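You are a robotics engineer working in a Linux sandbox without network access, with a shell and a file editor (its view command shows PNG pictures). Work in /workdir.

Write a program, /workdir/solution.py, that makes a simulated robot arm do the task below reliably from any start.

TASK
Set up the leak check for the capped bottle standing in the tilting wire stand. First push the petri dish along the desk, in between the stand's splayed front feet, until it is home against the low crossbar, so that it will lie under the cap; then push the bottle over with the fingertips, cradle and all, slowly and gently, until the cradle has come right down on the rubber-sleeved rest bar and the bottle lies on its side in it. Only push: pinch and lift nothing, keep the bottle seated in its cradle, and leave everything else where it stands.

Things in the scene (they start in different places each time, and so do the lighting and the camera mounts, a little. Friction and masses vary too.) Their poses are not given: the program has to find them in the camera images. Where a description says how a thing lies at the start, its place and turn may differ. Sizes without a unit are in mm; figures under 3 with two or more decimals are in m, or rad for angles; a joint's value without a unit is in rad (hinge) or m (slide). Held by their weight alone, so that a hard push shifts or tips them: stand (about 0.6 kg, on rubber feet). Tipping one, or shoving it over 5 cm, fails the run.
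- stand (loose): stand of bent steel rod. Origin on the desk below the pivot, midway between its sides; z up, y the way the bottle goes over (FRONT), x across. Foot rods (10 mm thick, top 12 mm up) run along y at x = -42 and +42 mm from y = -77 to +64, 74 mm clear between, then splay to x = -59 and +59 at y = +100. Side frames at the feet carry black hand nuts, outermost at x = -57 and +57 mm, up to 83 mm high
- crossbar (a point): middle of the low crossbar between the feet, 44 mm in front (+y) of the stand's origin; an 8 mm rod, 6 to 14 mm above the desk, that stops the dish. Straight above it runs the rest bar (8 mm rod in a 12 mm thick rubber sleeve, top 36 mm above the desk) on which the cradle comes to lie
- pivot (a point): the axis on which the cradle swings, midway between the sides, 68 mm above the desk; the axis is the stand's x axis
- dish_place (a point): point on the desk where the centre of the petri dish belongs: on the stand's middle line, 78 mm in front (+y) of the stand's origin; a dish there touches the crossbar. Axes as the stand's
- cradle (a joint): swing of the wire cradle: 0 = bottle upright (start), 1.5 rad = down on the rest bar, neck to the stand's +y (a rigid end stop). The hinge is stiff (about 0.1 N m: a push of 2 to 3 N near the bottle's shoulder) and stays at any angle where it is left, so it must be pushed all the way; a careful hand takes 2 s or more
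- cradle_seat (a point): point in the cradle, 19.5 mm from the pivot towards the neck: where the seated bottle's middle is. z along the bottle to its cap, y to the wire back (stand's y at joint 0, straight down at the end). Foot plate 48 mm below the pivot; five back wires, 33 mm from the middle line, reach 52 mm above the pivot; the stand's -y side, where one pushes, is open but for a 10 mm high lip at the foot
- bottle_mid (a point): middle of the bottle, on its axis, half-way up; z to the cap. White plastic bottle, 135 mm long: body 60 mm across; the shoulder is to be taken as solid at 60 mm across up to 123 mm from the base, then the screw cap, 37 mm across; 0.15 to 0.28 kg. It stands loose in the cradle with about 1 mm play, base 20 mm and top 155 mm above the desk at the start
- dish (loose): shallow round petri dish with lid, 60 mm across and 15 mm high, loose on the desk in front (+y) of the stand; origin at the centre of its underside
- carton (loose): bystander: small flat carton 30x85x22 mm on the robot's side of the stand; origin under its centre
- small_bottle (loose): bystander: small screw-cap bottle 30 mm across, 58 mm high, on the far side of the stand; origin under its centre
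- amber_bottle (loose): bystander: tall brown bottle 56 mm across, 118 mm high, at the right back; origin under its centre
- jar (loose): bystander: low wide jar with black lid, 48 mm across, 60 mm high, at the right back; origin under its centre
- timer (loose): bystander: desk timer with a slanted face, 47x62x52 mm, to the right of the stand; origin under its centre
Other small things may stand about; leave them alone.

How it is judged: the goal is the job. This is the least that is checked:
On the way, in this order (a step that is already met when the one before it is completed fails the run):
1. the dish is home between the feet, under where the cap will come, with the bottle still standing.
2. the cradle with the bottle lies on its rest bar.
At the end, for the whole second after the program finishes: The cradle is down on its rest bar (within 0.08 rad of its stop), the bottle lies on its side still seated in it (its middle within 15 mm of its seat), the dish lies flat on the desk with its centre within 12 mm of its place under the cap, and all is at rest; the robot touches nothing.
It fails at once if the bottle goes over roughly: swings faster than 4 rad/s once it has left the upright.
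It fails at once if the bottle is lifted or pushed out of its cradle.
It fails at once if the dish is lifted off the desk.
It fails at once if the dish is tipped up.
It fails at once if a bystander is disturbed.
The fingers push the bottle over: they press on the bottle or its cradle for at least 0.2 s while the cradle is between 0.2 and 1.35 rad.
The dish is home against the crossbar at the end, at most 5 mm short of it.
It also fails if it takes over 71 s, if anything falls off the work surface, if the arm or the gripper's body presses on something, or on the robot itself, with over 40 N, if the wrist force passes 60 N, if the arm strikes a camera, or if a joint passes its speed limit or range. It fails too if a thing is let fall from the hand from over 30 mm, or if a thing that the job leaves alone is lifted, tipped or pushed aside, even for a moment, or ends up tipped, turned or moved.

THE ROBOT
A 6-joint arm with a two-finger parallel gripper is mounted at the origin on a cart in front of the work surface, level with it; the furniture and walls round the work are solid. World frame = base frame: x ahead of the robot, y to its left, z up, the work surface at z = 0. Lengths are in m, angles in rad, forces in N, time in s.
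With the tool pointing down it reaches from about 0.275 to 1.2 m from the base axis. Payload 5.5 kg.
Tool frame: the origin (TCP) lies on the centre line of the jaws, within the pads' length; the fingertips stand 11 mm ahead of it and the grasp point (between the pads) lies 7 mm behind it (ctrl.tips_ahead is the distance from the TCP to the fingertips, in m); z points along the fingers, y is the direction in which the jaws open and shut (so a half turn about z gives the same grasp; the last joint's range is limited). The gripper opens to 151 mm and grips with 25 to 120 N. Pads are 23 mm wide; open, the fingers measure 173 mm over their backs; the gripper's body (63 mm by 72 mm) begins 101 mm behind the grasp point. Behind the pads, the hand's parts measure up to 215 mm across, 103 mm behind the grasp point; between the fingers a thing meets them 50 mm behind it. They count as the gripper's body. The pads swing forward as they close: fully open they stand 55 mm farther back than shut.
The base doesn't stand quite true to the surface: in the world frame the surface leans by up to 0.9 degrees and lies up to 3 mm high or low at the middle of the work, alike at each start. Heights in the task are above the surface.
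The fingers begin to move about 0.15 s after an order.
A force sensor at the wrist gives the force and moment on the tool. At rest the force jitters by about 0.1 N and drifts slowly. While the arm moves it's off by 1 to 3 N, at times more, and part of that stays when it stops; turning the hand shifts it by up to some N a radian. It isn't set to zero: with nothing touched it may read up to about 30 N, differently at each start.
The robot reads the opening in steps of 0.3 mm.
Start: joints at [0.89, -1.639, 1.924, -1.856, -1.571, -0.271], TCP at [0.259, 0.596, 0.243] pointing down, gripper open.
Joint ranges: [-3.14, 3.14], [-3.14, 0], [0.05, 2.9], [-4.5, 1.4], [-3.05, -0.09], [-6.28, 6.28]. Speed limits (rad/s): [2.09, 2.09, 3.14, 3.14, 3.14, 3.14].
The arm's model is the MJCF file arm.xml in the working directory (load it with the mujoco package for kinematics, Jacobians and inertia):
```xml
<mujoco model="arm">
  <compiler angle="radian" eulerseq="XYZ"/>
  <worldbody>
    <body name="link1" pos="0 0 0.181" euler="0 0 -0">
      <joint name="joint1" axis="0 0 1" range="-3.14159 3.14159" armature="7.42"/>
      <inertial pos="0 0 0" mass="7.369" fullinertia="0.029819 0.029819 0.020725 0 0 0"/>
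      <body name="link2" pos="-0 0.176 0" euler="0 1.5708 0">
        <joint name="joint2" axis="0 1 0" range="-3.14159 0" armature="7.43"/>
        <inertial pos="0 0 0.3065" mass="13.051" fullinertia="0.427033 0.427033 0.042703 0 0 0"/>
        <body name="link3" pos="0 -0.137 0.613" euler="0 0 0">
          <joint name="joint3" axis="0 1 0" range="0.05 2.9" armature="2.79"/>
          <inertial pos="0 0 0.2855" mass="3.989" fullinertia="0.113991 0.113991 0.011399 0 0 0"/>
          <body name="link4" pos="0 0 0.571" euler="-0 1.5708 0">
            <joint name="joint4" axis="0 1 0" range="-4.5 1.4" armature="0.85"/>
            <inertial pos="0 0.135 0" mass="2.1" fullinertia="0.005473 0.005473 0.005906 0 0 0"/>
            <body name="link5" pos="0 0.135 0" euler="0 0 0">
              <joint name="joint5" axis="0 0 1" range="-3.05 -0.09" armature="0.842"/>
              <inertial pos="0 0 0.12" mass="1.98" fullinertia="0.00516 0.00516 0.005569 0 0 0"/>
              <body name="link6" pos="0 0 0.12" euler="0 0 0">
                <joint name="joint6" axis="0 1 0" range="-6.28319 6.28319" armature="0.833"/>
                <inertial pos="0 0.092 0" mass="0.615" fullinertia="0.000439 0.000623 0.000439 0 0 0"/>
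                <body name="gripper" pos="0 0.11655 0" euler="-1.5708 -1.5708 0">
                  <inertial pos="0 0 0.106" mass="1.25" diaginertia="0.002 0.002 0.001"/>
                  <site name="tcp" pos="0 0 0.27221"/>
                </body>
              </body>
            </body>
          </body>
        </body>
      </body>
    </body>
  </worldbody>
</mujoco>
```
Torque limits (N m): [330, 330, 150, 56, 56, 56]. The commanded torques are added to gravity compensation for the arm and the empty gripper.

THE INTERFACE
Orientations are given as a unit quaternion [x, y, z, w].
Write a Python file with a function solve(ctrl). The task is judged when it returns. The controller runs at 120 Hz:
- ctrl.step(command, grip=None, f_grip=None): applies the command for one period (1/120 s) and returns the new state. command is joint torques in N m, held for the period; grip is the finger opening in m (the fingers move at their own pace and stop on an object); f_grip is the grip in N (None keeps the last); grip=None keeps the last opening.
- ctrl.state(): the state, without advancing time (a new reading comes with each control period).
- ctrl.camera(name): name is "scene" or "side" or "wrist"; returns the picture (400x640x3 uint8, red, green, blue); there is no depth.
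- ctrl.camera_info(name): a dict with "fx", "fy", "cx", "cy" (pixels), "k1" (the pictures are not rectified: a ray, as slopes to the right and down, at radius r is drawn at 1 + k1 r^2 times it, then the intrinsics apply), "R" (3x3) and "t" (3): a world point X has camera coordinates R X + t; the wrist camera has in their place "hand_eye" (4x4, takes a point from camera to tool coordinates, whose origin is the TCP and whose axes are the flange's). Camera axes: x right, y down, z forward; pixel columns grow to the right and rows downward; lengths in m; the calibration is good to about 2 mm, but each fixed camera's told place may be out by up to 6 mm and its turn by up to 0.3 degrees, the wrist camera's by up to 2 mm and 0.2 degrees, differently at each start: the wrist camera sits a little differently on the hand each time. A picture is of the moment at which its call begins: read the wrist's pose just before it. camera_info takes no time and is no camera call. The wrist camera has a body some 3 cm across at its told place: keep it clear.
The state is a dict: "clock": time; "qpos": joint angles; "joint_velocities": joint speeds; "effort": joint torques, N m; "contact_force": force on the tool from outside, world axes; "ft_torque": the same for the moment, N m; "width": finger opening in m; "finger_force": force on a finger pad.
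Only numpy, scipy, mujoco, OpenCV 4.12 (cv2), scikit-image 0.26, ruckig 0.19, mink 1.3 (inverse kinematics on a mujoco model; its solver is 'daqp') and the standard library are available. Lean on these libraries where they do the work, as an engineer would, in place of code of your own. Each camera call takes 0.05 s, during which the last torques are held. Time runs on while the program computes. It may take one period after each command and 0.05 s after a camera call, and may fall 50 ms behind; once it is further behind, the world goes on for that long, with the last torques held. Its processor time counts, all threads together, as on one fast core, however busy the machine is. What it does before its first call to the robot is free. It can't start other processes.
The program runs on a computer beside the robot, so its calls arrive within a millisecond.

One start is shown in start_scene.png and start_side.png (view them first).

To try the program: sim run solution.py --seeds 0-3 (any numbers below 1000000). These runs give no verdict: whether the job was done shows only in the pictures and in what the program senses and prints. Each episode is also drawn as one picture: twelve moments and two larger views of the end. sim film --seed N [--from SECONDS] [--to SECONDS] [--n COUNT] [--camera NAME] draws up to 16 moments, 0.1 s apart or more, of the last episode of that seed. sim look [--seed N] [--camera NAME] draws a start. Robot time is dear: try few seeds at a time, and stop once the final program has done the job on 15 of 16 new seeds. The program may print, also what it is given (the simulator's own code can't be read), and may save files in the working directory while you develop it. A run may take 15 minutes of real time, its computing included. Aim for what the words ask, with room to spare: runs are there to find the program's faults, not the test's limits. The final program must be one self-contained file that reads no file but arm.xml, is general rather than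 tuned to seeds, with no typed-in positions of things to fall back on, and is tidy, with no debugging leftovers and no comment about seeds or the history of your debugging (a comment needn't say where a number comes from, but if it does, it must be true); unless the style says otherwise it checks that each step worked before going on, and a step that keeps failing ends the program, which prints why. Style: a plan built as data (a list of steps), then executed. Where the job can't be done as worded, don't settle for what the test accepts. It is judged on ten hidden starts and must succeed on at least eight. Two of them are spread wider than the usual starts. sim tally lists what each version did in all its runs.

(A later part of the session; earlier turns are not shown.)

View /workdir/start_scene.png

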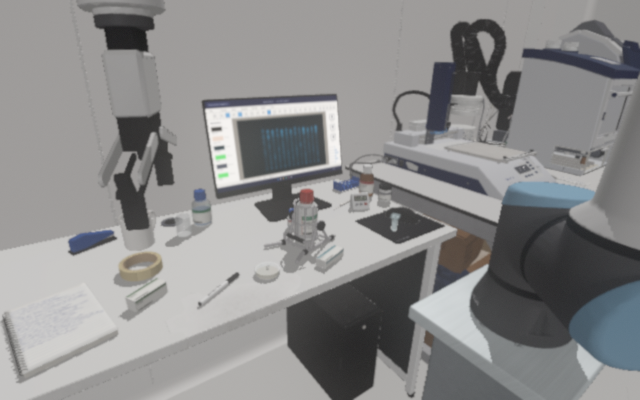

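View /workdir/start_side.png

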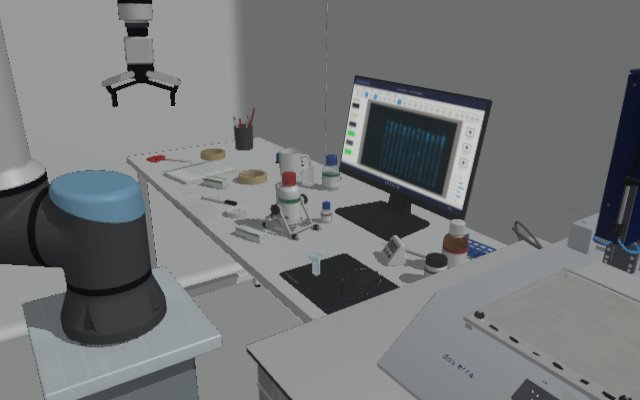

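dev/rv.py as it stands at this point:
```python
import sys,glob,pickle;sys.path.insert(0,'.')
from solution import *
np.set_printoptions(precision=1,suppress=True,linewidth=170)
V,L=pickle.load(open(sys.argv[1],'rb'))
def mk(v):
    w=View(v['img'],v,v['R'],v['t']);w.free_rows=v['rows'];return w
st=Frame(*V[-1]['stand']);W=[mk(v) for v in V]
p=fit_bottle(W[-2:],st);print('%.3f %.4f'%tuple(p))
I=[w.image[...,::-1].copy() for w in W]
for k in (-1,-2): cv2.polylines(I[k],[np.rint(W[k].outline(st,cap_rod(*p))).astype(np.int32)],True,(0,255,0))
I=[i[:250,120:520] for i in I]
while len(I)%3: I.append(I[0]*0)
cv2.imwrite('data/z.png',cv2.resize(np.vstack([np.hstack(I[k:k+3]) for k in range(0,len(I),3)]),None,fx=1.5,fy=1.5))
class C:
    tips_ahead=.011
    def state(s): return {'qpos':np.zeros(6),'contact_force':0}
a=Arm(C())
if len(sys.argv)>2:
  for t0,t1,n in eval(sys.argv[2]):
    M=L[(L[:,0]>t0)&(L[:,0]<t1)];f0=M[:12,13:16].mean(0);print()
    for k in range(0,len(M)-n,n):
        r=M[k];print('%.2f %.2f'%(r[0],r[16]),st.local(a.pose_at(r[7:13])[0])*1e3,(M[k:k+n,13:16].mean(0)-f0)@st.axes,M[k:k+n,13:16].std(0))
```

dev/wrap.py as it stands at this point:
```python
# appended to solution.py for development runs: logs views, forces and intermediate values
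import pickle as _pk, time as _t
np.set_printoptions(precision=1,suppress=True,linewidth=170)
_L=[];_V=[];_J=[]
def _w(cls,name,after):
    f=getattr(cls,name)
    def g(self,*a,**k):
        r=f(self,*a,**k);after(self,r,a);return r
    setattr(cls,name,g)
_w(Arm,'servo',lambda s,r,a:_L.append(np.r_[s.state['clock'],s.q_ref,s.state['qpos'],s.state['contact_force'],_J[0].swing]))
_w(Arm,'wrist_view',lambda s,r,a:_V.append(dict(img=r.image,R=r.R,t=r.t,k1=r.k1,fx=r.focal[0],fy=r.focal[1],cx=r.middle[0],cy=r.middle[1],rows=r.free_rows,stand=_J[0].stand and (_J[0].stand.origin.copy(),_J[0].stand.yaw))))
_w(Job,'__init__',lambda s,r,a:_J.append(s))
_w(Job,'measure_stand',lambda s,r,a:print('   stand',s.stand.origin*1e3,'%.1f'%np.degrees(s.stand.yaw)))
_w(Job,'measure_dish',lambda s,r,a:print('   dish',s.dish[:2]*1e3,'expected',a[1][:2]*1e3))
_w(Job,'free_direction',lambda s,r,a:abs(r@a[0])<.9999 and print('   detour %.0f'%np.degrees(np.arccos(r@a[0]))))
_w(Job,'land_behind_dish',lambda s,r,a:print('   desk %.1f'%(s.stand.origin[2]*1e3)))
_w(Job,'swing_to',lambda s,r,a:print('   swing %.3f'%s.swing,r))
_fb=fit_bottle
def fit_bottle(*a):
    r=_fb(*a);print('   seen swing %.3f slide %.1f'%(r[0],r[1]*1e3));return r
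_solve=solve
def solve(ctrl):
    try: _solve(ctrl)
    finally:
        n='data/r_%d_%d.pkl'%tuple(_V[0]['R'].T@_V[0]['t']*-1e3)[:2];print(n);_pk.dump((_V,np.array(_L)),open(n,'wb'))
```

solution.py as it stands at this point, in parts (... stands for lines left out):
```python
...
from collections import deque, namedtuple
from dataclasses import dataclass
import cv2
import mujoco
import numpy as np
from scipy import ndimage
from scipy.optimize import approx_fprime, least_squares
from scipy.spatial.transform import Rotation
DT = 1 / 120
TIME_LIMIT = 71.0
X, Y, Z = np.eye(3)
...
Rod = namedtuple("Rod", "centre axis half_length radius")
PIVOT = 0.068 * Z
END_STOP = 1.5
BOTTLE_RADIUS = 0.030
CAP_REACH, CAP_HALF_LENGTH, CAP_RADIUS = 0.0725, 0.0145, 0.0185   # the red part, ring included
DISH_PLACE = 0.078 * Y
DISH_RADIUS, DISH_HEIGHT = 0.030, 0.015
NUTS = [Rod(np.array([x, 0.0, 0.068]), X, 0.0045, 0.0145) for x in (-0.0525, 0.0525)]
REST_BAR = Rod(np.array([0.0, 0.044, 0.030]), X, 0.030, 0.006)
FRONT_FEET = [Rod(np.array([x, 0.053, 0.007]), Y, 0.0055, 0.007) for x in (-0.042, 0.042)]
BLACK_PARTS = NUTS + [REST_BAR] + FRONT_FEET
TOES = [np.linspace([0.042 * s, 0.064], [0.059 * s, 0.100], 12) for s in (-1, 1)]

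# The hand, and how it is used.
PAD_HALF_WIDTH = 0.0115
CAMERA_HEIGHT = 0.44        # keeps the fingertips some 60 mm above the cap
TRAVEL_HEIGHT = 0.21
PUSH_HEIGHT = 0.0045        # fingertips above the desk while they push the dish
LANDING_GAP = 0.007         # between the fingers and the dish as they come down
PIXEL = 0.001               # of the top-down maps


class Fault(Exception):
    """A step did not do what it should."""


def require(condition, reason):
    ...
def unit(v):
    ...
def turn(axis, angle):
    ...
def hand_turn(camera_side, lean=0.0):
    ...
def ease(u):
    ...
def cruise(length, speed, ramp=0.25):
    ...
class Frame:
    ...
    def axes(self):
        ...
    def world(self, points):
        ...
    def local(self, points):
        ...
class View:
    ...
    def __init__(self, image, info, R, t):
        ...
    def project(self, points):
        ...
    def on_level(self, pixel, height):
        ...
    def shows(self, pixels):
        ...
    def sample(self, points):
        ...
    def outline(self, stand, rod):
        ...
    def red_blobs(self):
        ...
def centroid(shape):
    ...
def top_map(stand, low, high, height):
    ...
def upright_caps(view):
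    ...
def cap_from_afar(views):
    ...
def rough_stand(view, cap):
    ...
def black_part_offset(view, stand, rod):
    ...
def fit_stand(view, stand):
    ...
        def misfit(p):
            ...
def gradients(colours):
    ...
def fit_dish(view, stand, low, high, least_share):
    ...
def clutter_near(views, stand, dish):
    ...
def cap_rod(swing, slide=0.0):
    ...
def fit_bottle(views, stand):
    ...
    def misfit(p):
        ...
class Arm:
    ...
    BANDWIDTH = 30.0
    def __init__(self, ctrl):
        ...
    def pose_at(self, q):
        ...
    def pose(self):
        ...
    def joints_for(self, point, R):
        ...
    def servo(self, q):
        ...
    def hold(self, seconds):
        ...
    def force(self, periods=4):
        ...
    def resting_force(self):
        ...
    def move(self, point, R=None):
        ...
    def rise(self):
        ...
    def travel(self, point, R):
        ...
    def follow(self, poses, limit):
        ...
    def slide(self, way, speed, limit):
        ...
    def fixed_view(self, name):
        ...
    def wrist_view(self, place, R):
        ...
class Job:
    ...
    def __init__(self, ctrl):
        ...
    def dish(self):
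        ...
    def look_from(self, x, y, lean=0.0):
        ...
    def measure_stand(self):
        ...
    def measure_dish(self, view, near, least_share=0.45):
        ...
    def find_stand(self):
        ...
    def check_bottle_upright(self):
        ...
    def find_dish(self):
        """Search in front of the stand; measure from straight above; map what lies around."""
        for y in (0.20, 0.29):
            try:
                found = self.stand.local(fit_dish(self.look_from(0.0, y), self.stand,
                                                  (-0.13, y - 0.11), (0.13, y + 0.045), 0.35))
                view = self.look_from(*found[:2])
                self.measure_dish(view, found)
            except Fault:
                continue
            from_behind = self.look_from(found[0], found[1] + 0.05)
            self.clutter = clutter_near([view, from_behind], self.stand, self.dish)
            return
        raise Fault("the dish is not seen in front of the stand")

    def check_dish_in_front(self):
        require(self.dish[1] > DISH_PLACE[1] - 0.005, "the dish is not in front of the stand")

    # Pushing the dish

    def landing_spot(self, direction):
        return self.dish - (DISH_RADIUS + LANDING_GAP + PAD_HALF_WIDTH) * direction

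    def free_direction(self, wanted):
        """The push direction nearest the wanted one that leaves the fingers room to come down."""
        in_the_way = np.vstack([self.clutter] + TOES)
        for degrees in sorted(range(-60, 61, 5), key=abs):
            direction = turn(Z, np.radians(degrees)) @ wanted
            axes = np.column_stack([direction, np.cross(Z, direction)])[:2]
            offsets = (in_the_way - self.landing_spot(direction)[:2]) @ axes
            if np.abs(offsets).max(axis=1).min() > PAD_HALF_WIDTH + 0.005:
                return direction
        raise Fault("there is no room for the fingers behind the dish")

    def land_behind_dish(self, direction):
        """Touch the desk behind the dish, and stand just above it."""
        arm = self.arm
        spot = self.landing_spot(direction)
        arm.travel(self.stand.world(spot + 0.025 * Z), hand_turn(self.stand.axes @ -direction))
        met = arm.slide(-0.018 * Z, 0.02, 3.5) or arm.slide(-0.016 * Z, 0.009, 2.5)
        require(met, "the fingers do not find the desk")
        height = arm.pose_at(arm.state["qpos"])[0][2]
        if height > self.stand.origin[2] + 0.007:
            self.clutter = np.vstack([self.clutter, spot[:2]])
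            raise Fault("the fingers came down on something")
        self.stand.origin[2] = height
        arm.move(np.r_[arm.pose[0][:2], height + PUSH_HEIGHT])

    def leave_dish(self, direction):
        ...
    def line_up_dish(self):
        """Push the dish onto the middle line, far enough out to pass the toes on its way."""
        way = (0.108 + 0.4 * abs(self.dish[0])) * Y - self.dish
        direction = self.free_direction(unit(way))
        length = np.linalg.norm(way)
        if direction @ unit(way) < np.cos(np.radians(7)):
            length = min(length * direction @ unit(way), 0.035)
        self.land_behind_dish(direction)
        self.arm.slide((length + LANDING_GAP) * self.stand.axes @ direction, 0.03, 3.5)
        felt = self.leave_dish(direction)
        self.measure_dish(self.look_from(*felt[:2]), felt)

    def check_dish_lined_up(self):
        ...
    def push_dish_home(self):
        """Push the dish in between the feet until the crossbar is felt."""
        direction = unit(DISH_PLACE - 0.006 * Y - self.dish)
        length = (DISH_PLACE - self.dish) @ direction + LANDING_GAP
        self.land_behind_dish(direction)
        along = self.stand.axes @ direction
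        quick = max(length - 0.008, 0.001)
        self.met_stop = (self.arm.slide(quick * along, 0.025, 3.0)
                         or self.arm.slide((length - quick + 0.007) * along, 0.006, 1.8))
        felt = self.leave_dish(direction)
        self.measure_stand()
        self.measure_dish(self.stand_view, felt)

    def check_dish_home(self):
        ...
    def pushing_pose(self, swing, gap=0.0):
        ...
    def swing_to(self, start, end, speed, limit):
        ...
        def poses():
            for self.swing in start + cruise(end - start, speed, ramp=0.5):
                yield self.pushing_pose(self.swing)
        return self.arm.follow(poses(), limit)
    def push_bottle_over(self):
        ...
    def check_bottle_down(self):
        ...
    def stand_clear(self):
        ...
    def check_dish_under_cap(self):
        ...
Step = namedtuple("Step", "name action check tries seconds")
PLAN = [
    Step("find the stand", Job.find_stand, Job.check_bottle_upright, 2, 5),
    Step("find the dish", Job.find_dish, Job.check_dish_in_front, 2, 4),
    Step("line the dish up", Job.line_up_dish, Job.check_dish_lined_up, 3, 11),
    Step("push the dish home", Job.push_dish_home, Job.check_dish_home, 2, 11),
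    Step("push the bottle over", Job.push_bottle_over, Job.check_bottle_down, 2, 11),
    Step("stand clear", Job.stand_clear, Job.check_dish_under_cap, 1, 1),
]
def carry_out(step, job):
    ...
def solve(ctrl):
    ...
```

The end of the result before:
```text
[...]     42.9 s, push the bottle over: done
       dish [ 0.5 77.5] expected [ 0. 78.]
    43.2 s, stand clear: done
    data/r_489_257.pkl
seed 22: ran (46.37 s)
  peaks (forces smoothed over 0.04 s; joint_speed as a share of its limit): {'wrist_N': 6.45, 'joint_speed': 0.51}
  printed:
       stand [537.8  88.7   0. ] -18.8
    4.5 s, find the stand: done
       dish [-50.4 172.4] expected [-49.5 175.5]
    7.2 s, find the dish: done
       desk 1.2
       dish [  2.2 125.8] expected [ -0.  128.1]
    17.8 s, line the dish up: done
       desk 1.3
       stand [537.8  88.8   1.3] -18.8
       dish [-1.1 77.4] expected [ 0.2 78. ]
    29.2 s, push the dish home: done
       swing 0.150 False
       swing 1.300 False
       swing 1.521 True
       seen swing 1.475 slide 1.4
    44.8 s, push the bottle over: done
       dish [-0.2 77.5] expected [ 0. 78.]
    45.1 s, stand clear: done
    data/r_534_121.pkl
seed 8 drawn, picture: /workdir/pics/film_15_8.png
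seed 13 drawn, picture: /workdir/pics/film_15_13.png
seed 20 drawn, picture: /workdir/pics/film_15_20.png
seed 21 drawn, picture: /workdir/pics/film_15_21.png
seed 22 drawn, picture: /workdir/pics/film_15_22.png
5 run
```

```bash
cd /workdir; cat > dev/cl.py <<'E'
import sys,glob,pickle,os;sys.path.insert(0,'.')
from solution import *
def mk(v):
    w=View(v['img'],v,v['R'],v['t']);w.free_rows=v['rows'];return w
ims=[]
for f in sorted(glob.glob('data/r_*'),key=os.path.getmtime)[-int(sys.argv[1]):]:
    V,L=pickle.load(open(f,'rb'));st=Frame(*V[3]['stand']);vs=[mk(V[3]),mk(V[4])]
    c=st.local(vs[0].place)[:2];D=st.local(fit_dish(vs[0],st,c-.03,c+.03,.4))
    P=clutter_near(vs,st,D);g=top_map(st,D[:2]-.12,D[:2]+.12,.006);im=vs[1].sample(g)[0].astype(np.uint8)[...,::-1].copy()
    G=vs[1].grey[:196];hist=np.histogram(G[:,200:440]/np.percentile(G[:,200:440],75),np.arange(0,.75,.05))[0]
    print(f,'black %.0f white %.0f'%(np.percentile(vs[1].grey,2),np.percentile(G[:,200:440],75)),hist)
    i2=im.copy();ij=np.rint((P-D[:2]+.12)/PIXEL).astype(int);i2[ij[:,1],ij[:,0]]=(0,0,255);ims.append(np.vstack([im[:240,:240],i2[:240,:240]]))
while len(ims)%6: ims.append(ims[0]*0)
cv2.imwrite('data/z.png',np.vstack([np.hstack(ims[k:k+6]) for k in range(0,len(ims),6)]))
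E
python dev/cl.py 6
```

View /workdir/data/z.png

View /workdir/pics/film_15_21.png

```text
data/r_453_165.pkl black 4 white 146 [  0  23 257  37  24  32  13  12  28  29 556  50  56  84]
data/r_489_257.pkl black 3 white 177 [   36   200    37    36    29    33    34    73   254   537 11966  4434
   344   216]
data/r_496_184.pkl black 8 white 149 [   0    0    0    0   21  340   44   34   40  167 1989  972  232  203]
data/r_445_247.pkl black 9 white 179 [    0     0     0     0    31   239    44    25    28   436  1308   323
 10840   362]
data/r_486_191.pkl black 4 white 193 [   0  107  427  387  126  131  519   60   84   87 1003  167  167 1499]
data/r_534_121.pkl black 3 white 179 [   1   25    4    3   11    3    3   18   27   30   52   81   65 2211]
```

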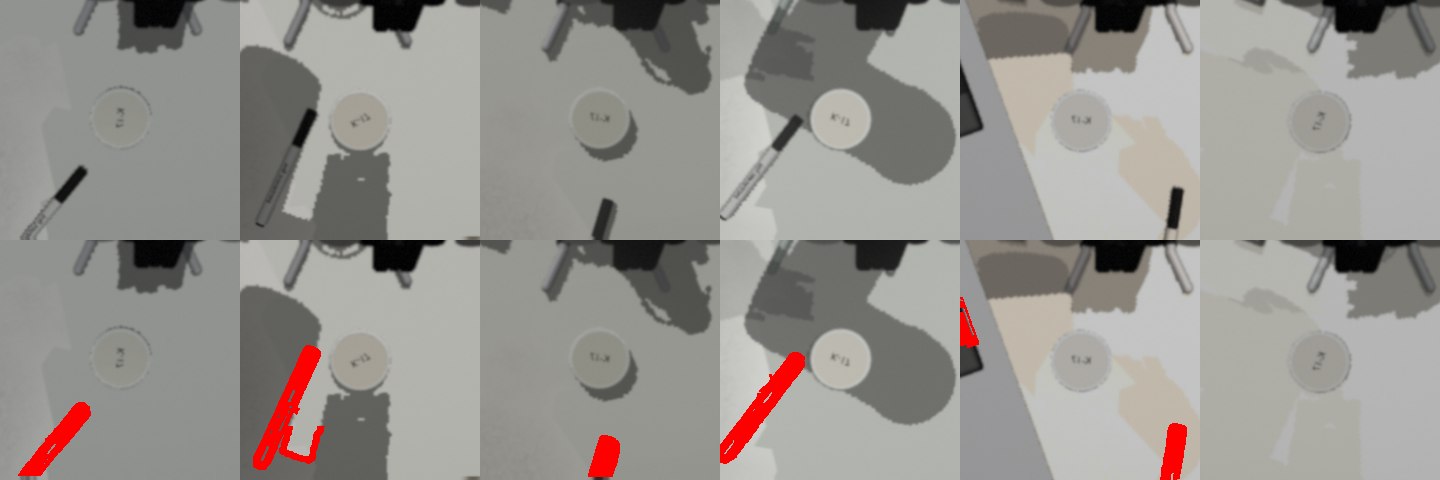

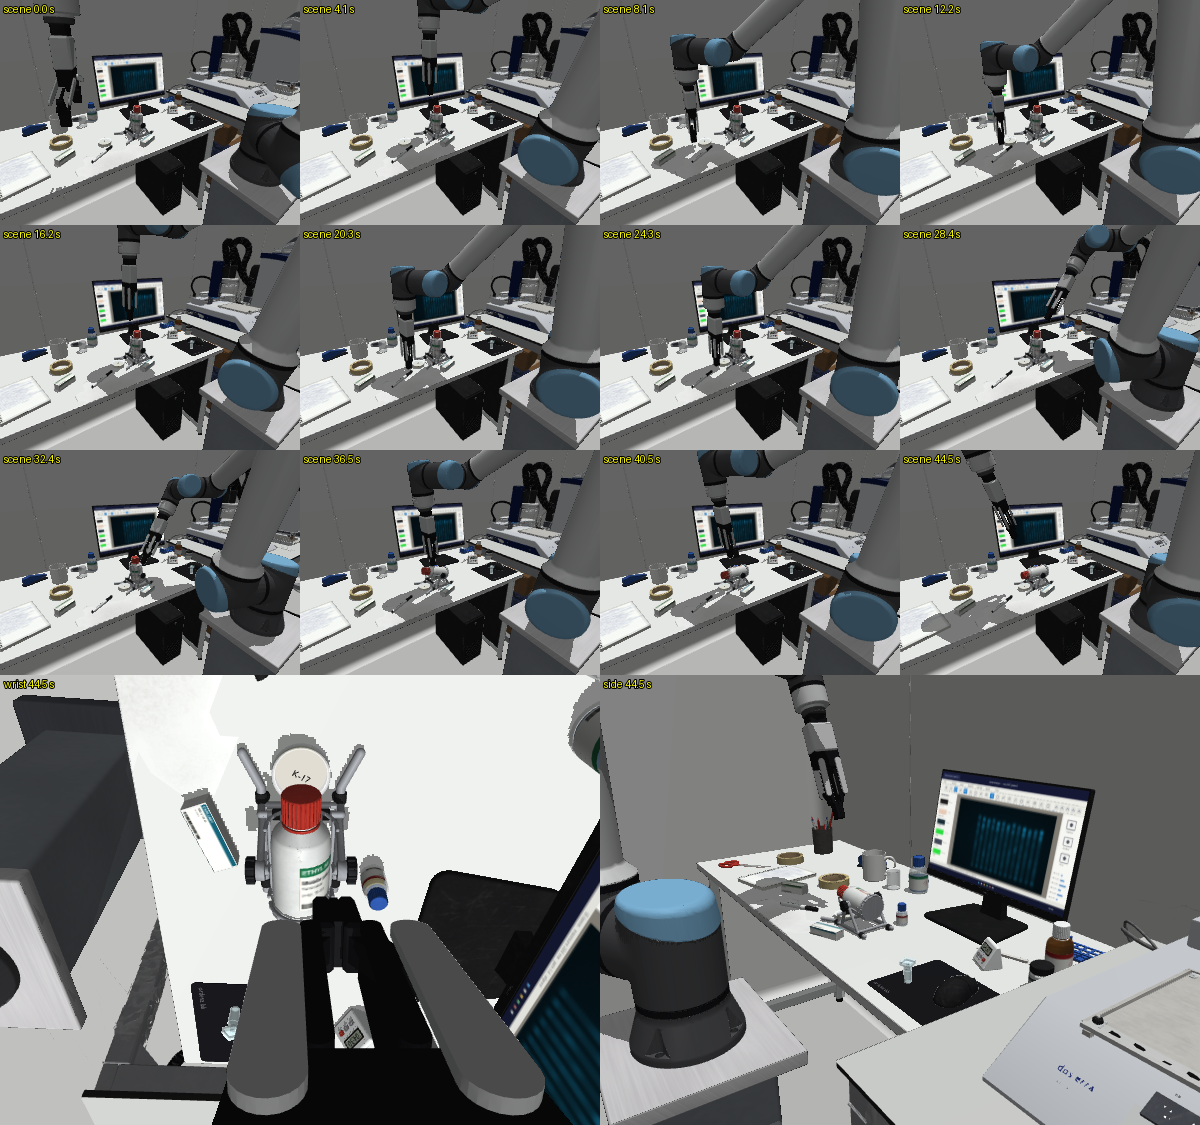

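```bash
cd /workdir; python - <<'E'
s=open('solution.py').read()
def rep(a,b):
    global s
    assert s.count(a)==1,a
    s=s.replace(a,b)
rep("< 0.42)","< 0.38)")
rep("self.look_from(found[0], found[1] + 0.05)","self.look_from(found[0] - 0.02, found[1] + 0.05)")
a=s.index("    def free_direction"); b=s.index("    def land_behind_dish")
s=s[:a]+'''    def free_push(self, way):
        """The push nearest to the wanted one with room for the fingers and for the dish's path.

        Returns its direction and length. A push well off the wanted line is kept short.
        """
        in_the_way = np.vstack([self.clutter] + TOES) - self.dish[:2]
        for degrees in sorted(range(-60, 61, 5), key=abs):
            direction = turn(Z, np.radians(degrees)) @ unit(way)
            length = way @ direction if abs(degrees) <= 10 else min(way @ direction, 0.035)
            along, across = in_the_way @ direction[:2], in_the_way @ np.cross(Z, direction)[:2]
            to_fingers = np.maximum(np.abs(along + LANDING_DISTANCE), np.abs(across))
            to_path = np.hypot(along - np.clip(along, 0, length), across)
            if to_fingers.min() > PAD_HALF_WIDTH + 0.005 and to_path.min() > DISH_RADIUS + 0.001:
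                return direction, length
        raise Fault("there is no room to push the dish")

'''+s[b:]
rep('''    def landing_spot(self, direction):
        return self.dish - (DISH_RADIUS + LANDING_GAP + PAD_HALF_WIDTH) * direction

''','')
rep("self.landing_spot(direction)","self.dish - LANDING_DISTANCE * direction")
rep("PIXEL = 0.001 ","LANDING_DISTANCE = DISH_RADIUS + LANDING_GAP + PAD_HALF_WIDTH\nPIXEL = 0.001 ")
a=s.index("        way = (0.108"); b=s.index("        self.land_behind_dish(direction)\n        self.arm.slide((length")
s=s[:a]+'''        gate = min(0.108 + 0.4 * abs(self.dish[0]), self.dish[1] - 0.01)
        direction, length = self.free_push(gate * Y - self.dish)
'''+s[b:]
rep('''        require(met, "the fingers do not find the desk")
        height = arm.pose_at(arm.state["qpos"])[0][2]
''','''        # Beyond the desk's edge there is nothing to touch, and its height stays as it was taken.
        height = arm.pose_at(arm.state["qpos"])[0][2] if met else self.stand.origin[2]
''')
open('solution.py','w').write(s)
w=open('dev/wrap.py').read()
w=w.replace("""_w(Job,'free_direction',lambda s,r,a:abs(r@a[0])<.9999 and print('   detour %.0f'%np.degrees(np.arccos(r@a[0]))))""","""_w(Job,'free_push',lambda s,r,a:abs(r[0]@unit(a[0]))<.9999 and print('   detour %.0f'%np.degrees(np.arccos(r[0]@unit(a[0])))))""")
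open('dev/wrap.py','w').write(w)
E
cat > dev/inj.py <<'E'
_cn=clutter_near
def clutter_near(v,st,d):
    u=unit(d[:2]-[0,.108+.4*abs(d[0])]); return np.vstack([_cn(v,st,d)]+[d[:2]+u*k for k in np.arange(.045,.1,.002)])
_st=Job.swing_to;_n=[0]
def _s(self,a,b,v,l):
    _n[0]+=1
    if _n[0]==2: _st(self,a,.7,v,l); return True
    return _st(self,a,b,v,l)
Job.swing_to=_s
E
cat solution.py dev/wrap.py dev/inj.py > dev/run_inj.py; sim run dev/run_inj.py --seeds 18
```

```text
seed 18: ran (61.73 s)
  peaks (forces smoothed over 0.04 s; joint_speed as a share of its limit): {'wrist_N': 5.46, 'joint_speed': 0.56}
  printed:
       stand [489.6 244.2   0. ] -17.1
    3.9 s, find the stand: done
       dish [-23.3 160.3] expected [-23.6 159.3]
    6.6 s, find the dish: done
       detour 25
       desk -0.2
       dish [-22.2 124.8] expected [-21.2 125.4]
    15.6 s, line the dish up: the dish is -22 mm off the middle line
       desk 0.6
       dish [ -0.3 114.9] expected [ -0.  114.8]
    25.3 s, line the dish up: done
       desk 0.2
       stand [489.7 244.4   0.2] -17.1
       dish [-1.1 79.3] expected [-0.1 78.9]
    36.2 s, push the dish home: done
       swing 0.150 False
       swing 0.700 False
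       seen swing 0.675 slide 0.2
    46.9 s, push the bottle over: the rest bar was not felt
       swing 0.825 False
       swing 1.300 False
       swing 1.520 True
       seen swing 1.463 slide 2.2
    60.1 s, push the bottle over: done
       dish [-0.6 77.5] expected [ 0. 78.]
    60.4 s, stand clear: done
    data/r_479_275.pkl
seed 18 drawn, picture: /workdir/pics/film_16_18.png
1 run
```

```bash
cd /workdir; python - <<'E'
s=open('solution.py').read()
def rep(a,b):
    global s
    assert s.count(a)==1,a
    s=s.replace(a,b)
rep('''            for self.swing in start + cruise(end - start, speed, ramp=0.5):
                yield self.pushing_pose(self.swing)
''','''            for swing in start + cruise(end - start, speed, ramp=0.5):
                self.swing = swing
                yield self.pushing_pose(swing)
''')
s+='''    x, y, _ = (job.dish - DISH_PLACE) * 1000
    print(f"As seen: dish ({x:.1f}, {y:.1f}) mm from its place, cradle at {job.swing:.2f} rad, "
          f"bottle {job.bottle_slide * 1000:.1f} mm from its seat.")
'''
open('solution.py','w').write(s)
E
sed -n '400,$p' solution.py; sim run solution.py --seeds 100-107
```

```text
    def rise(self):
        point = self.pose[0]
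        if point[2] < TRAVEL_HEIGHT - 0.01:
            self.move(np.r_[point[:2], TRAVEL_HEIGHT])

    def travel(self, point, R):
        """Up, across at a safe height, and down."""
        self.rise()
        self.move(np.r_[point[:2], max(point[2], TRAVEL_HEIGHT)], R)
        if point[2] < TRAVEL_HEIGHT:
            self.move(point)

    def follow(self, poses, limit):
        """Follow poses until the force against the motion has grown by limit. True if it has."""
        rest = self.resting_force()
        trail = deque([self.pose[0]], maxlen=12)
        for point, R in poses:
            self.servo(self.joints_for(point, R))
            trail.append(point)
            way = point - trail[0]
            if (rest - self.force()) @ way > limit * np.linalg.norm(way) + 1e-9:
                self.hold(0.05)
                return True
        return False

    def slide(self, way, speed, limit):
        """A straight move that stops on meeting a force. True if it met one."""
        p0, R = self.pose
        poses = ((p0 + d * unit(way), R) for d in cruise(np.linalg.norm(way), speed))
        return self.follow(poses, limit)

    def fixed_view(self, name):
        info = self.ctrl.camera_info(name)
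        view = View(self.ctrl.camera(name), info, np.array(info["R"]), np.array(info["t"]))
        self.state = self.ctrl.state()
        return view

    def wrist_view(self, place, R):
        """Carry the wrist camera to a place and take a picture."""
        info = self.ctrl.camera_info("wrist")
        hand_eye = np.array(info["hand_eye"])
        mount = hand_eye[:3, 3] - self.ctrl.tips_ahead * Z
        self.travel(place - R @ mount, R)
        self.hold(0.1)
        # Gravity compensation alone keeps the arm still while the picture is taken and read.
        tips, R = self.pose_at(self.ctrl.step(np.zeros(6))["qpos"])
        to_camera = (R @ hand_eye[:3, :3]).T
        view = View(self.ctrl.camera("wrist"), info, to_camera, -to_camera @ (tips + R @ mount))
        view.free_rows = int(view.project(tips + R @ (PAD_HALF_WIDTH * X))[1]) - 5
        self.state = self.ctrl.state()
        return view


# ---------------------------------------------------------------------------------- the job

class Job:
    """What is known of the scene, and the actions and checks of which the plan is made."""

    def __init__(self, ctrl):
        self.arm = Arm(ctrl)
        self.stand = None
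        self.stand_view = None
        self.front_view = None
        self.dish_in_world = None
        self.clutter = np.zeros((0, 2))
        self.met_stop = False
        self.swing = 0.0
        self.bottle_slide = 0.0

    @property
    def dish(self):
        return self.stand.local(self.dish_in_world) * [1, 1, 0]

    def look_from(self, x, y, lean=0.0):
        return self.arm.wrist_view(self.stand.world([x, y, CAMERA_HEIGHT]),
                                   hand_turn(self.stand.axes @ Y, lean))

    def measure_stand(self):
        self.stand_view = self.look_from(0.0, 0.062)
        self.stand = fit_stand(self.stand_view, self.stand)

    def measure_dish(self, view, near, least_share=0.45):
        """Find the dish near a point of the stand's frame."""
        self.dish_in_world = fit_dish(view, self.stand, near[:2] - 0.03, near[:2] + 0.03,
                                      least_share)

    # Finding things

    def find_stand(self):
        cap = cap_from_afar([self.arm.fixed_view(name) for name in ("scene", "side")])
        R = hand_turn(np.cross(Z, cap))
        view = self.arm.wrist_view(np.r_[cap[:2], CAMERA_HEIGHT] + 0.025 * R[:, 0], R)
        caps = [point for point in upright_caps(view) if np.linalg.norm(point - cap) < 0.06]
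        require(caps, "the wrist camera does not see the cap")
        self.stand = rough_stand(view, caps[0])
        self.measure_stand()

    def check_bottle_upright(self):
        top = self.stand.world(cap_rod(0.0).centre)
        require(any(np.linalg.norm(cap - top) < 0.008 for cap in upright_caps(self.stand_view)),
                "the bottle is not upright in the stand")

    def find_dish(self):
        """Search in front of the stand; measure from straight above; map what lies around."""
        for y in (0.20, 0.29):
            try:
                found = self.stand.local(fit_dish(self.look_from(0.0, y), self.stand,
                                                  (-0.13, y - 0.11), (0.13, y + 0.045), 0.35))
                view = self.look_from(*found[:2])
                self.measure_dish(view, found)
            except Fault:
                continue
            from_behind = self.look_from(found[0] - 0.02, found[1] + 0.05)
            self.clutter = clutter_near([view, from_behind], self.stand, self.dish)
            return
        raise Fault("the dish is not seen in front of the stand")

    def check_dish_in_front(self):
        require(self.dish[1] > DISH_PLACE[1] - 0.005, "the dish is not in front of the stand")

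    # Pushing the dish

    def free_push(self, way):
        """The push nearest to the wanted one with room for the fingers and for the dish's path.

        Returns its direction and length. A push well off the wanted line is kept short.
        """
        in_the_way = np.vstack([self.clutter] + TOES) - self.dish[:2]
        for degrees in sorted(range(-60, 61, 5), key=abs):
            direction = turn(Z, np.radians(degrees)) @ unit(way)
            length = way @ direction if abs(degrees) <= 10 else min(way @ direction, 0.035)
            along, across = in_the_way @ direction[:2], in_the_way @ np.cross(Z, direction)[:2]
            to_fingers = np.maximum(np.abs(along + LANDING_DISTANCE), np.abs(across))
            to_path = np.hypot(along - np.clip(along, 0, length), across)
            if to_fingers.min() > PAD_HALF_WIDTH + 0.005 and to_path.min() > DISH_RADIUS + 0.001:
                return direction, length
        raise Fault("there is no room to push the dish")

    def land_behind_dish(self, direction):
        """Touch the desk behind the dish, and stand just above it."""
        arm = self.arm
        spot = self.dish - LANDING_DISTANCE * direction
        arm.travel(self.stand.world(spot + 0.025 * Z), hand_turn(self.stand.axes @ -direction))
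        met = arm.slide(-0.018 * Z, 0.02, 3.5) or arm.slide(-0.016 * Z, 0.009, 2.5)
        # Beyond the desk's edge there is nothing to touch, and its height stays as it was taken.
        height = arm.pose_at(arm.state["qpos"])[0][2] if met else self.stand.origin[2]
        if height > self.stand.origin[2] + 0.007:
            self.clutter = np.vstack([self.clutter, spot[:2]])
            raise Fault("the fingers came down on something")
        self.stand.origin[2] = height
        arm.move(np.r_[arm.pose[0][:2], height + PUSH_HEIGHT])

    def leave_dish(self, direction):
        """Back off. Returns where the dish should be if it stayed against the fingers."""
        tips = self.arm.pose[0]
        self.arm.move(tips - 0.005 * self.stand.axes @ direction)
        return self.stand.local(tips) + (PAD_HALF_WIDTH + DISH_RADIUS) * direction

    def line_up_dish(self):
        """Push the dish onto the middle line, far enough out to pass the toes on its way."""
        gate = min(0.108 + 0.4 * abs(self.dish[0]), self.dish[1] - 0.01)
        direction, length = self.free_push(gate * Y - self.dish)
        self.land_behind_dish(direction)
        self.arm.slide((length + LANDING_GAP) * self.stand.axes @ direction, 0.03, 3.5)
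        felt = self.leave_dish(direction)
        self.measure_dish(self.look_from(*felt[:2]), felt)

    def check_dish_lined_up(self):
        x, y, _ = self.dish - DISH_PLACE
        require(abs(x) < max(0.006, 0.25 * y), f"the dish is {x * 1000:.0f} mm off the middle line")

    def push_dish_home(self):
        """Push the dish in between the feet until the crossbar is felt."""
        direction = unit(DISH_PLACE - 0.006 * Y - self.dish)
        length = (DISH_PLACE - self.dish) @ direction + LANDING_GAP
        self.land_behind_dish(direction)
        along = self.stand.axes @ direction
        quick = max(length - 0.008, 0.001)
        self.met_stop = (self.arm.slide(quick * along, 0.025, 3.0)
                         or self.arm.slide((length - quick + 0.007) * along, 0.006, 1.8))
        felt = self.leave_dish(direction)
        self.measure_stand()
        self.measure_dish(self.stand_view, felt)

    def check_dish_home(self):
        x, y, _ = self.dish - DISH_PLACE
        require(self.met_stop, "the crossbar was not felt")
        require(abs(x) < 0.008 and abs(y) < 0.003,
                f"the dish is {x * 1000:.0f} mm beside and {y * 1000:.0f} mm short of its place")
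        self.check_bottle_upright()

    # Pushing the bottle over

    def pushing_pose(self, swing, gap=0.0):
        """Where the fingertips' leading edge touches the bottle at the given swing.

        The touch stays within the length of the cradle's wires and creeps towards the shoulder:
        slip that way helps the swing, whereas slip towards the base would work against it.
        """
        reach = 0.040 + 0.010 * swing / END_STOP
        touch = PIVOT + turn(X, -swing) @ [0.0, -BOTTLE_RADIUS - gap, reach]
        R = hand_turn(self.stand.axes @ Y, np.interp(swing, [0.0, 1.3], [0.6, -0.2]))
        return self.stand.world(touch) - PAD_HALF_WIDTH * R[:, 0], R

    def swing_to(self, start, end, speed, limit):
        """Push along the arc, noting the swing reached. True if a force stopped it."""
        def poses():
            for swing in start + cruise(end - start, speed, ramp=0.5):
                self.swing = swing
                yield self.pushing_pose(swing)
        return self.arm.follow(poses(), limit)

    def push_bottle_over(self):
        """Swing the cradle down until the rest bar is felt."""
        arm = self.arm
        start = min(self.swing, 1.0) - 0.15
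        arm.travel(*self.pushing_pose(start, gap=0.015))
        arm.move(*self.pushing_pose(start))
        stopped = (self.swing_to(start, start + 0.3, 0.13, 5.0)
                   or self.swing_to(start + 0.3, 1.3, 0.3, 5.0)
                   or self.swing_to(1.3, END_STOP + 0.2, 0.1, 3.5))
        self.met_stop = stopped and self.swing > END_STOP - 0.12
        arm.move(*self.pushing_pose(self.swing, gap=0.015))
        top_view = self.look_from(0.0, 0.06)
        self.front_view = self.look_from(0.0, 0.27, lean=-0.38)
        self.swing, self.bottle_slide = fit_bottle([top_view, self.front_view], self.stand)

    def check_bottle_down(self):
        require(self.met_stop, "the rest bar was not felt")
        require(self.swing > END_STOP - 0.08, f"the cradle stands at {self.swing:.2f} rad")
        require(abs(self.bottle_slide) < 0.010, "the bottle has slid from its seat")

    def stand_clear(self):
        self.arm.rise()
        self.arm.hold(0.3)

    def check_dish_under_cap(self):
        self.measure_dish(self.front_view, DISH_PLACE, least_share=0.25)
        require(np.linalg.norm(self.dish - DISH_PLACE) < 0.010, "the dish has left its place")


Step = namedtuple("Step", "name action check tries seconds")
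PLAN = [
    Step("find the stand", Job.find_stand, Job.check_bottle_upright, 2, 5),
    Step("find the dish", Job.find_dish, Job.check_dish_in_front, 2, 4),
    Step("line the dish up", Job.line_up_dish, Job.check_dish_lined_up, 3, 11),
    Step("push the dish home", Job.push_dish_home, Job.check_dish_home, 2, 11),
    Step("push the bottle over", Job.push_bottle_over, Job.check_bottle_down, 2, 11),
    Step("stand clear", Job.stand_clear, Job.check_dish_under_cap, 1, 1),
]


def carry_out(step, job):
    """Try a step until its check passes. Returns None if it did, or else the reason."""
    reason = "there is no time left"
    for _ in range(step.tries):
        if job.arm.state["clock"] + step.seconds > TIME_LIMIT:
            break
        try:
            step.action(job)
            step.check(job)
            return None
        except Fault as fault:
            reason = str(fault)
            print(f"{job.arm.state['clock']:.1f} s, {step.name}: {reason}")
    return reason


def solve(ctrl):
    cv2.setNumThreads(1)
    job = Job(ctrl)
    for step in PLAN:
        reason = carry_out(step, job)
        if reason:
            print(f"Stopped: could not {step.name}, because {reason}.")
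            job.stand_clear()
            return
        print(f"{job.arm.state['clock']:.1f} s, {step.name}: done")
    x, y, _ = (job.dish - DISH_PLACE) * 1000
    print(f"As seen: dish ({x:.1f}, {y:.1f}) mm from its place, cradle at {job.swing:.2f} rad, "
          f"bottle {job.bottle_slide * 1000:.1f} mm from its seat.")
seed 100: ran (44.29 s)
  peaks (forces smoothed over 0.04 s; joint_speed as a share of its limit): {'wrist_N': 6.1, 'joint_speed': 0.64}
  printed:
    4.4 s, find the stand: done
    7.0 s, find the dish: done
    16.6 s, line the dish up: done
    27.1 s, push the dish home: done
    42.7 s, push the bottle over: done
    43.0 s, stand clear: done
    As seen: dish (0.3, 0.0) mm from its place, cradle at 1.44 rad, bottle 2.7 mm from its seat.
seed 101: ran (44.6 s)
  peaks (forces smoothed over 0.04 s; joint_speed as a share of its limit): {'wrist_N': 5.76, 'joint_speed': 0.52}
  printed:
    4.3 s, find the stand: done
    6.9 s, find the dish: done
    16.7 s, line the dish up: done
    27.4 s, push the dish home: done
    43.0 s, push the bottle over: done
    43.3 s, stand clear: done
    As seen: dish (-0.5, -0.7) mm from its place, cradle at 1.47 rad, bottle 1.4 mm from its seat.
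seed 102: ran (44.84 s)
  peaks (forces smoothed over 0.04 s; joint_speed as a share of its limit): {'wrist_N': 5.34, 'joint_speed': 0.5}
  printed:
    4.4 s, find the stand: done
    7.0 s, find the dish: done
    16.5 s, line the dish up: done
    27.7 s, push the dish home: done
    43.2 s, push the bottle over: done
    43.5 s, stand clear: done
    As seen: dish (0.6, 0.1) mm from its place, cradle at 1.49 rad, bottle 1.5 mm from its seat.
seed 103: ran (44.36 s)
  peaks (forces smoothed over 0.04 s; joint_speed as a share of its limit): {'wrist_N': 5.93, 'joint_speed': 0.49}
  printed:
    4.3 s, find the stand: done
    6.9 s, find the dish: done
    16.5 s, line the dish up: done
    27.1 s, push the dish home: done
    42.8 s, push the bottle over: done
    43.1 s, stand clear: done
    As seen: dish (0.0, -0.3) mm from its place, cradle at 1.43 rad, bottle 2.5 mm from its seat.
seed 104: ran (44.88 s)
  peaks (forces smoothed over 0.04 s; joint_speed as a share of its limit): {'wrist_N': 5.43, 'joint_speed': 0.49}
  printed:
    4.3 s, find the stand: done
    6.8 s, find the dish: done
    16.9 s, line the dish up: done
    27.6 s, push the dish home: done
    43.3 s, push the bottle over: done
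    43.6 s, stand clear: done
    As seen: dish (-0.5, -0.5) mm from its place, cradle at 1.47 rad, bottle -0.0 mm from its seat.
seed 105: ran (44.37 s)
  peaks (forces smoothed over 0.04 s; joint_speed as a share of its limit): {'wrist_N': 5.85, 'joint_speed': 0.51}
  printed:
    4.0 s, find the stand: done
    6.6 s, find the dish: done
    16.1 s, line the dish up: done
    27.1 s, push the dish home: done
    42.8 s, push the bottle over: done
    43.1 s, stand clear: done
    As seen: dish (1.0, -0.4) mm from its place, cradle at 1.47 rad, bottle 3.1 mm from its seat.
seed 106: ran (44.8 s)
  peaks (forces smoothed over 0.04 s; joint_speed as a share of its limit): {'wrist_N': 6.45, 'joint_speed': 0.48}
  printed:
    4.1 s, find the stand: done
    6.6 s, find the dish: done
    16.4 s, line the dish up: done
    27.4 s, push the dish home: done
    43.2 s, push the bottle over: done
    43.5 s, stand clear: done
    As seen: dish (-1.7, 0.8) mm from its place, cradle at 1.49 rad, bottle 3.1 mm from its seat.
seed 107: ran (45.94 s)
  peaks (forces smoothed over 0.04 s; joint_speed as a share of its limit): {'wrist_N': 6.18, 'joint_speed': 0.49}
  printed:
    4.2 s, find the stand: done
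    6.9 s, find the dish: done
    17.3 s, line the dish up: done
    28.7 s, push the dish home: done
    44.3 s, push the bottle over: done
    44.6 s, stand clear: done
    As seen: dish (-0.5, -0.3) mm from its place, cradle at 1.48 rad, bottle 3.3 mm from its seat.
seed 100 drawn, picture: /workdir/pics/film_24_100.png
seed 101 drawn, picture: /workdir/pics/film_24_101.png
seed 102 drawn, picture: /workdir/pics/film_24_102.png
seed 103 drawn, picture: /workdir/pics/film_24_103.png
seed 104 drawn, picture: /workdir/pics/film_24_104.png
seed 105 drawn, picture: /workdir/pics/film_24_105.png
seed 106 drawn, picture: /workdir/pics/film_24_106.png
seed 107 drawn, picture: /workdir/pics/film_24_107.png
8 run
```

```bash
cd /workdir; cat solution.py dev/wrap.py > dev/run.py; sim run dev/run.py --seeds 103 | grep -E "swing|desk|data"; python - <<'E'
import sys,pickle,glob,os;sys.path.insert(0,'.')
from solution import *
np.set_printoptions(precision=3,suppress=True)
for f in sorted(glob.glob('data/r_*'),key=os.path.getmtime):
    V,L=pickle.load(open(f,'rb'));st=Frame(*V[-1]['stand'])
    W=[View(v['img'],v,v['R'],v['t']) for v in V[-2:]]
    for w in W: w.free_rows=200
    off=[[o for o in (black_part_offset(w,st,r) for r in NUTS) if o is not None] for w in W]
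    a=fit_bottle(W,st)
    for w,o in zip(W,off):
        if o: w.middle=w.middle+np.mean(o,0)
    print(f,a,'relative to nuts',fit_bottle(W,st),[len(o) for o in off])
ims=[]
for v in V[-2:]:
    w=View(v['img'],v,v['R'],v['t']);im=cv2.resize(w.image[...,::-1],None,fx=6,fy=6,interpolation=cv2.INTER_CUBIC)
    for r in BLACK_PARTS+[cap_rod(1.5)]: cv2.polylines(im,[np.rint(w.outline(st,r)*6+2.5).astype(np.int32)],True,(0,255,0))
    ims.append(im[100:1200,1450:2350])
cv2.imwrite('data/z2.png',np.hstack(ims));print(f)
E
python dev/rv.py $(ls -t data/r_* | head -1) "[(37,40.3,12)]"
```

View /workdir/data/z2.png

```text
       desk 1.3
       desk 1.9
       swing 0.150 False
       swing 1.300 False
       swing 1.525 True
       seen swing 1.428 slide 2.5
    data/r_509_104.pkl
data/r_453_165.pkl [1.484 0.001] relative to nuts [1.518 0.001] [2, 2]
data/r_489_257.pkl [1.48  0.001] relative to nuts [1.483 0.   ] [2, 2]
data/r_496_184.pkl [1.468 0.003] relative to nuts [1.49  0.002] [2, 2]
data/r_445_247.pkl [1.481 0.003] relative to nuts [1.483 0.003] [2, 2]
data/r_486_191.pkl [1.477 0.002] relative to nuts [1.476 0.001] [2, 2]
data/r_534_121.pkl [1.475 0.001] relative to nuts [1.494 0.001] [2, 2]
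data/r_479_275.pkl [1.463 0.002] relative to nuts [1.491 0.002] [2, 2]
data/r_509_104.pkl [1.428 0.003] relative to nuts [1.432 0.002] [2, 2]
data/r_509_104.pkl
1.428 0.0025

37.01 1.30 [ -0.   27.6 112.2] [0. 0. 0.] [0.1 0.1 0.1]
37.11 1.30 [ -0.   27.6 112.2] [ 0. -0.  0.] [0.1 0.1 0.1]
37.21 1.30 [ -0.   27.6 112.2] [0.1 0.  0.1] [0.1 0.1 0.1]
37.31 1.30 [  0.   27.7 112.1] [0.  0.2 0. ] [0.1 0.1 0.1]
37.41 1.31 [ -0.   28.1 111.8] [0.  0.  0.1] [0.1 0.1 0.2]
37.51 1.32 [  0.   28.5 111.5] [ 0.2 -0.2  0.1] [0.1 0.1 0.1]
37.61 1.33 [ -0.   29.  111.1] [0.2 0.  0.1] [0.1 0.1 0.1]
37.71 1.34 [ -0.   29.4 110.7] [0.2 0.2 0.2] [0.1 0.1 0.1]
37.81 1.35 [  0.   29.9 110.3] [0.2 0.3 0.5] [0.1 0.1 0.1]
37.91 1.36 [  0.   30.4 110. ] [0.2 0.2 0.4] [0.1 0.1 0.1]
38.01 1.37 [ -0.   30.8 109.5] [0.4 0.2 0.4] [0.1 0.1 0.1]
38.11 1.38 [ -0.   31.3 109.1] [0.2 0.1 0.4] [0.2 0.1 0.1]
38.21 1.39 [ -0.   31.7 108.7] [0.1 0.3 0.5] [0.1 0.1 0.2]
38.31 1.40 [  0.   32.2 108.3] [0.1 0.3 0.4] [0.1 0.1 0.1]
38.41 1.41 [  0.   32.6 107.9] [0.2 0.3 0.5] [0.  0.1 0.1]
38.51 1.42 [  0.   33.1 107.4] [0.3 0.2 0.4] [0.1 0.1 0.1]
38.61 1.43 [  0.   33.5 107. ] [0.2 0.5 0.6] [0.1 0.1 0.1]
38.71 1.44 [  0.   34.  106.6] [0.2 0.5 0.8] [0.1 0.1 0.1]
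38.81 1.45 [  0.   34.4 106.1] [-0.   0.6  0.8] [0.1 0.2 0.1]
38.91 1.46 [  0.   34.8 105.7] [0.  0.4 0.5] [0.1 0.1 0.1]
39.01 1.47 [ -0.   35.2 105.2] [0.2 0.6 0.4] [0.1 0.1 0.2]
39.11 1.48 [ -0.   35.6 104.7] [0.2 0.6 0.6] [0.1 0.1 0.1]
39.21 1.49 [  0.   36.1 104.3] [0.4 0.8 0.7] [0.1 0.1 0.1]
39.31 1.50 [  0.   36.5 103.8] [0.4 1.  0.6] [0.1 0.1 0.1]
39.41 1.51 [ -0.   36.8 103.3] [0.2 0.6 1.7] [0.1 0.2 0.6]
39.51 1.52 [  0.1  37.2 103. ] [-0.2  0.5  4.3] [0.3 0.4 0.8]
39.61 1.53 [  0.3  37.4 102.8] [0.1 0.7 2.3] [0.3 0.3 2.9]
39.71 1.53 [ -0.1  37.5 104. ] [ 0.1  1.4 -1.8] [0.3 0.1 0.9]
39.81 1.53 [ -0.2  37.3 111.6] [0.2 1.9 0.3] [0.2 0.2 0.1]
39.91 1.53 [ -0.1  36.9 117.1] [ 0.1  1.8 -0.7] [0.1 0.1 0.9]
40.01 1.53 [ -0.1  36.8 117.7] [-0.1  2.  -2.2] [0.3 0.2 0.3]
40.11 1.53 [ -0.   36.8 122.5] [-0.   1.1 -1.4] [0.4 0.4 0.2]
```

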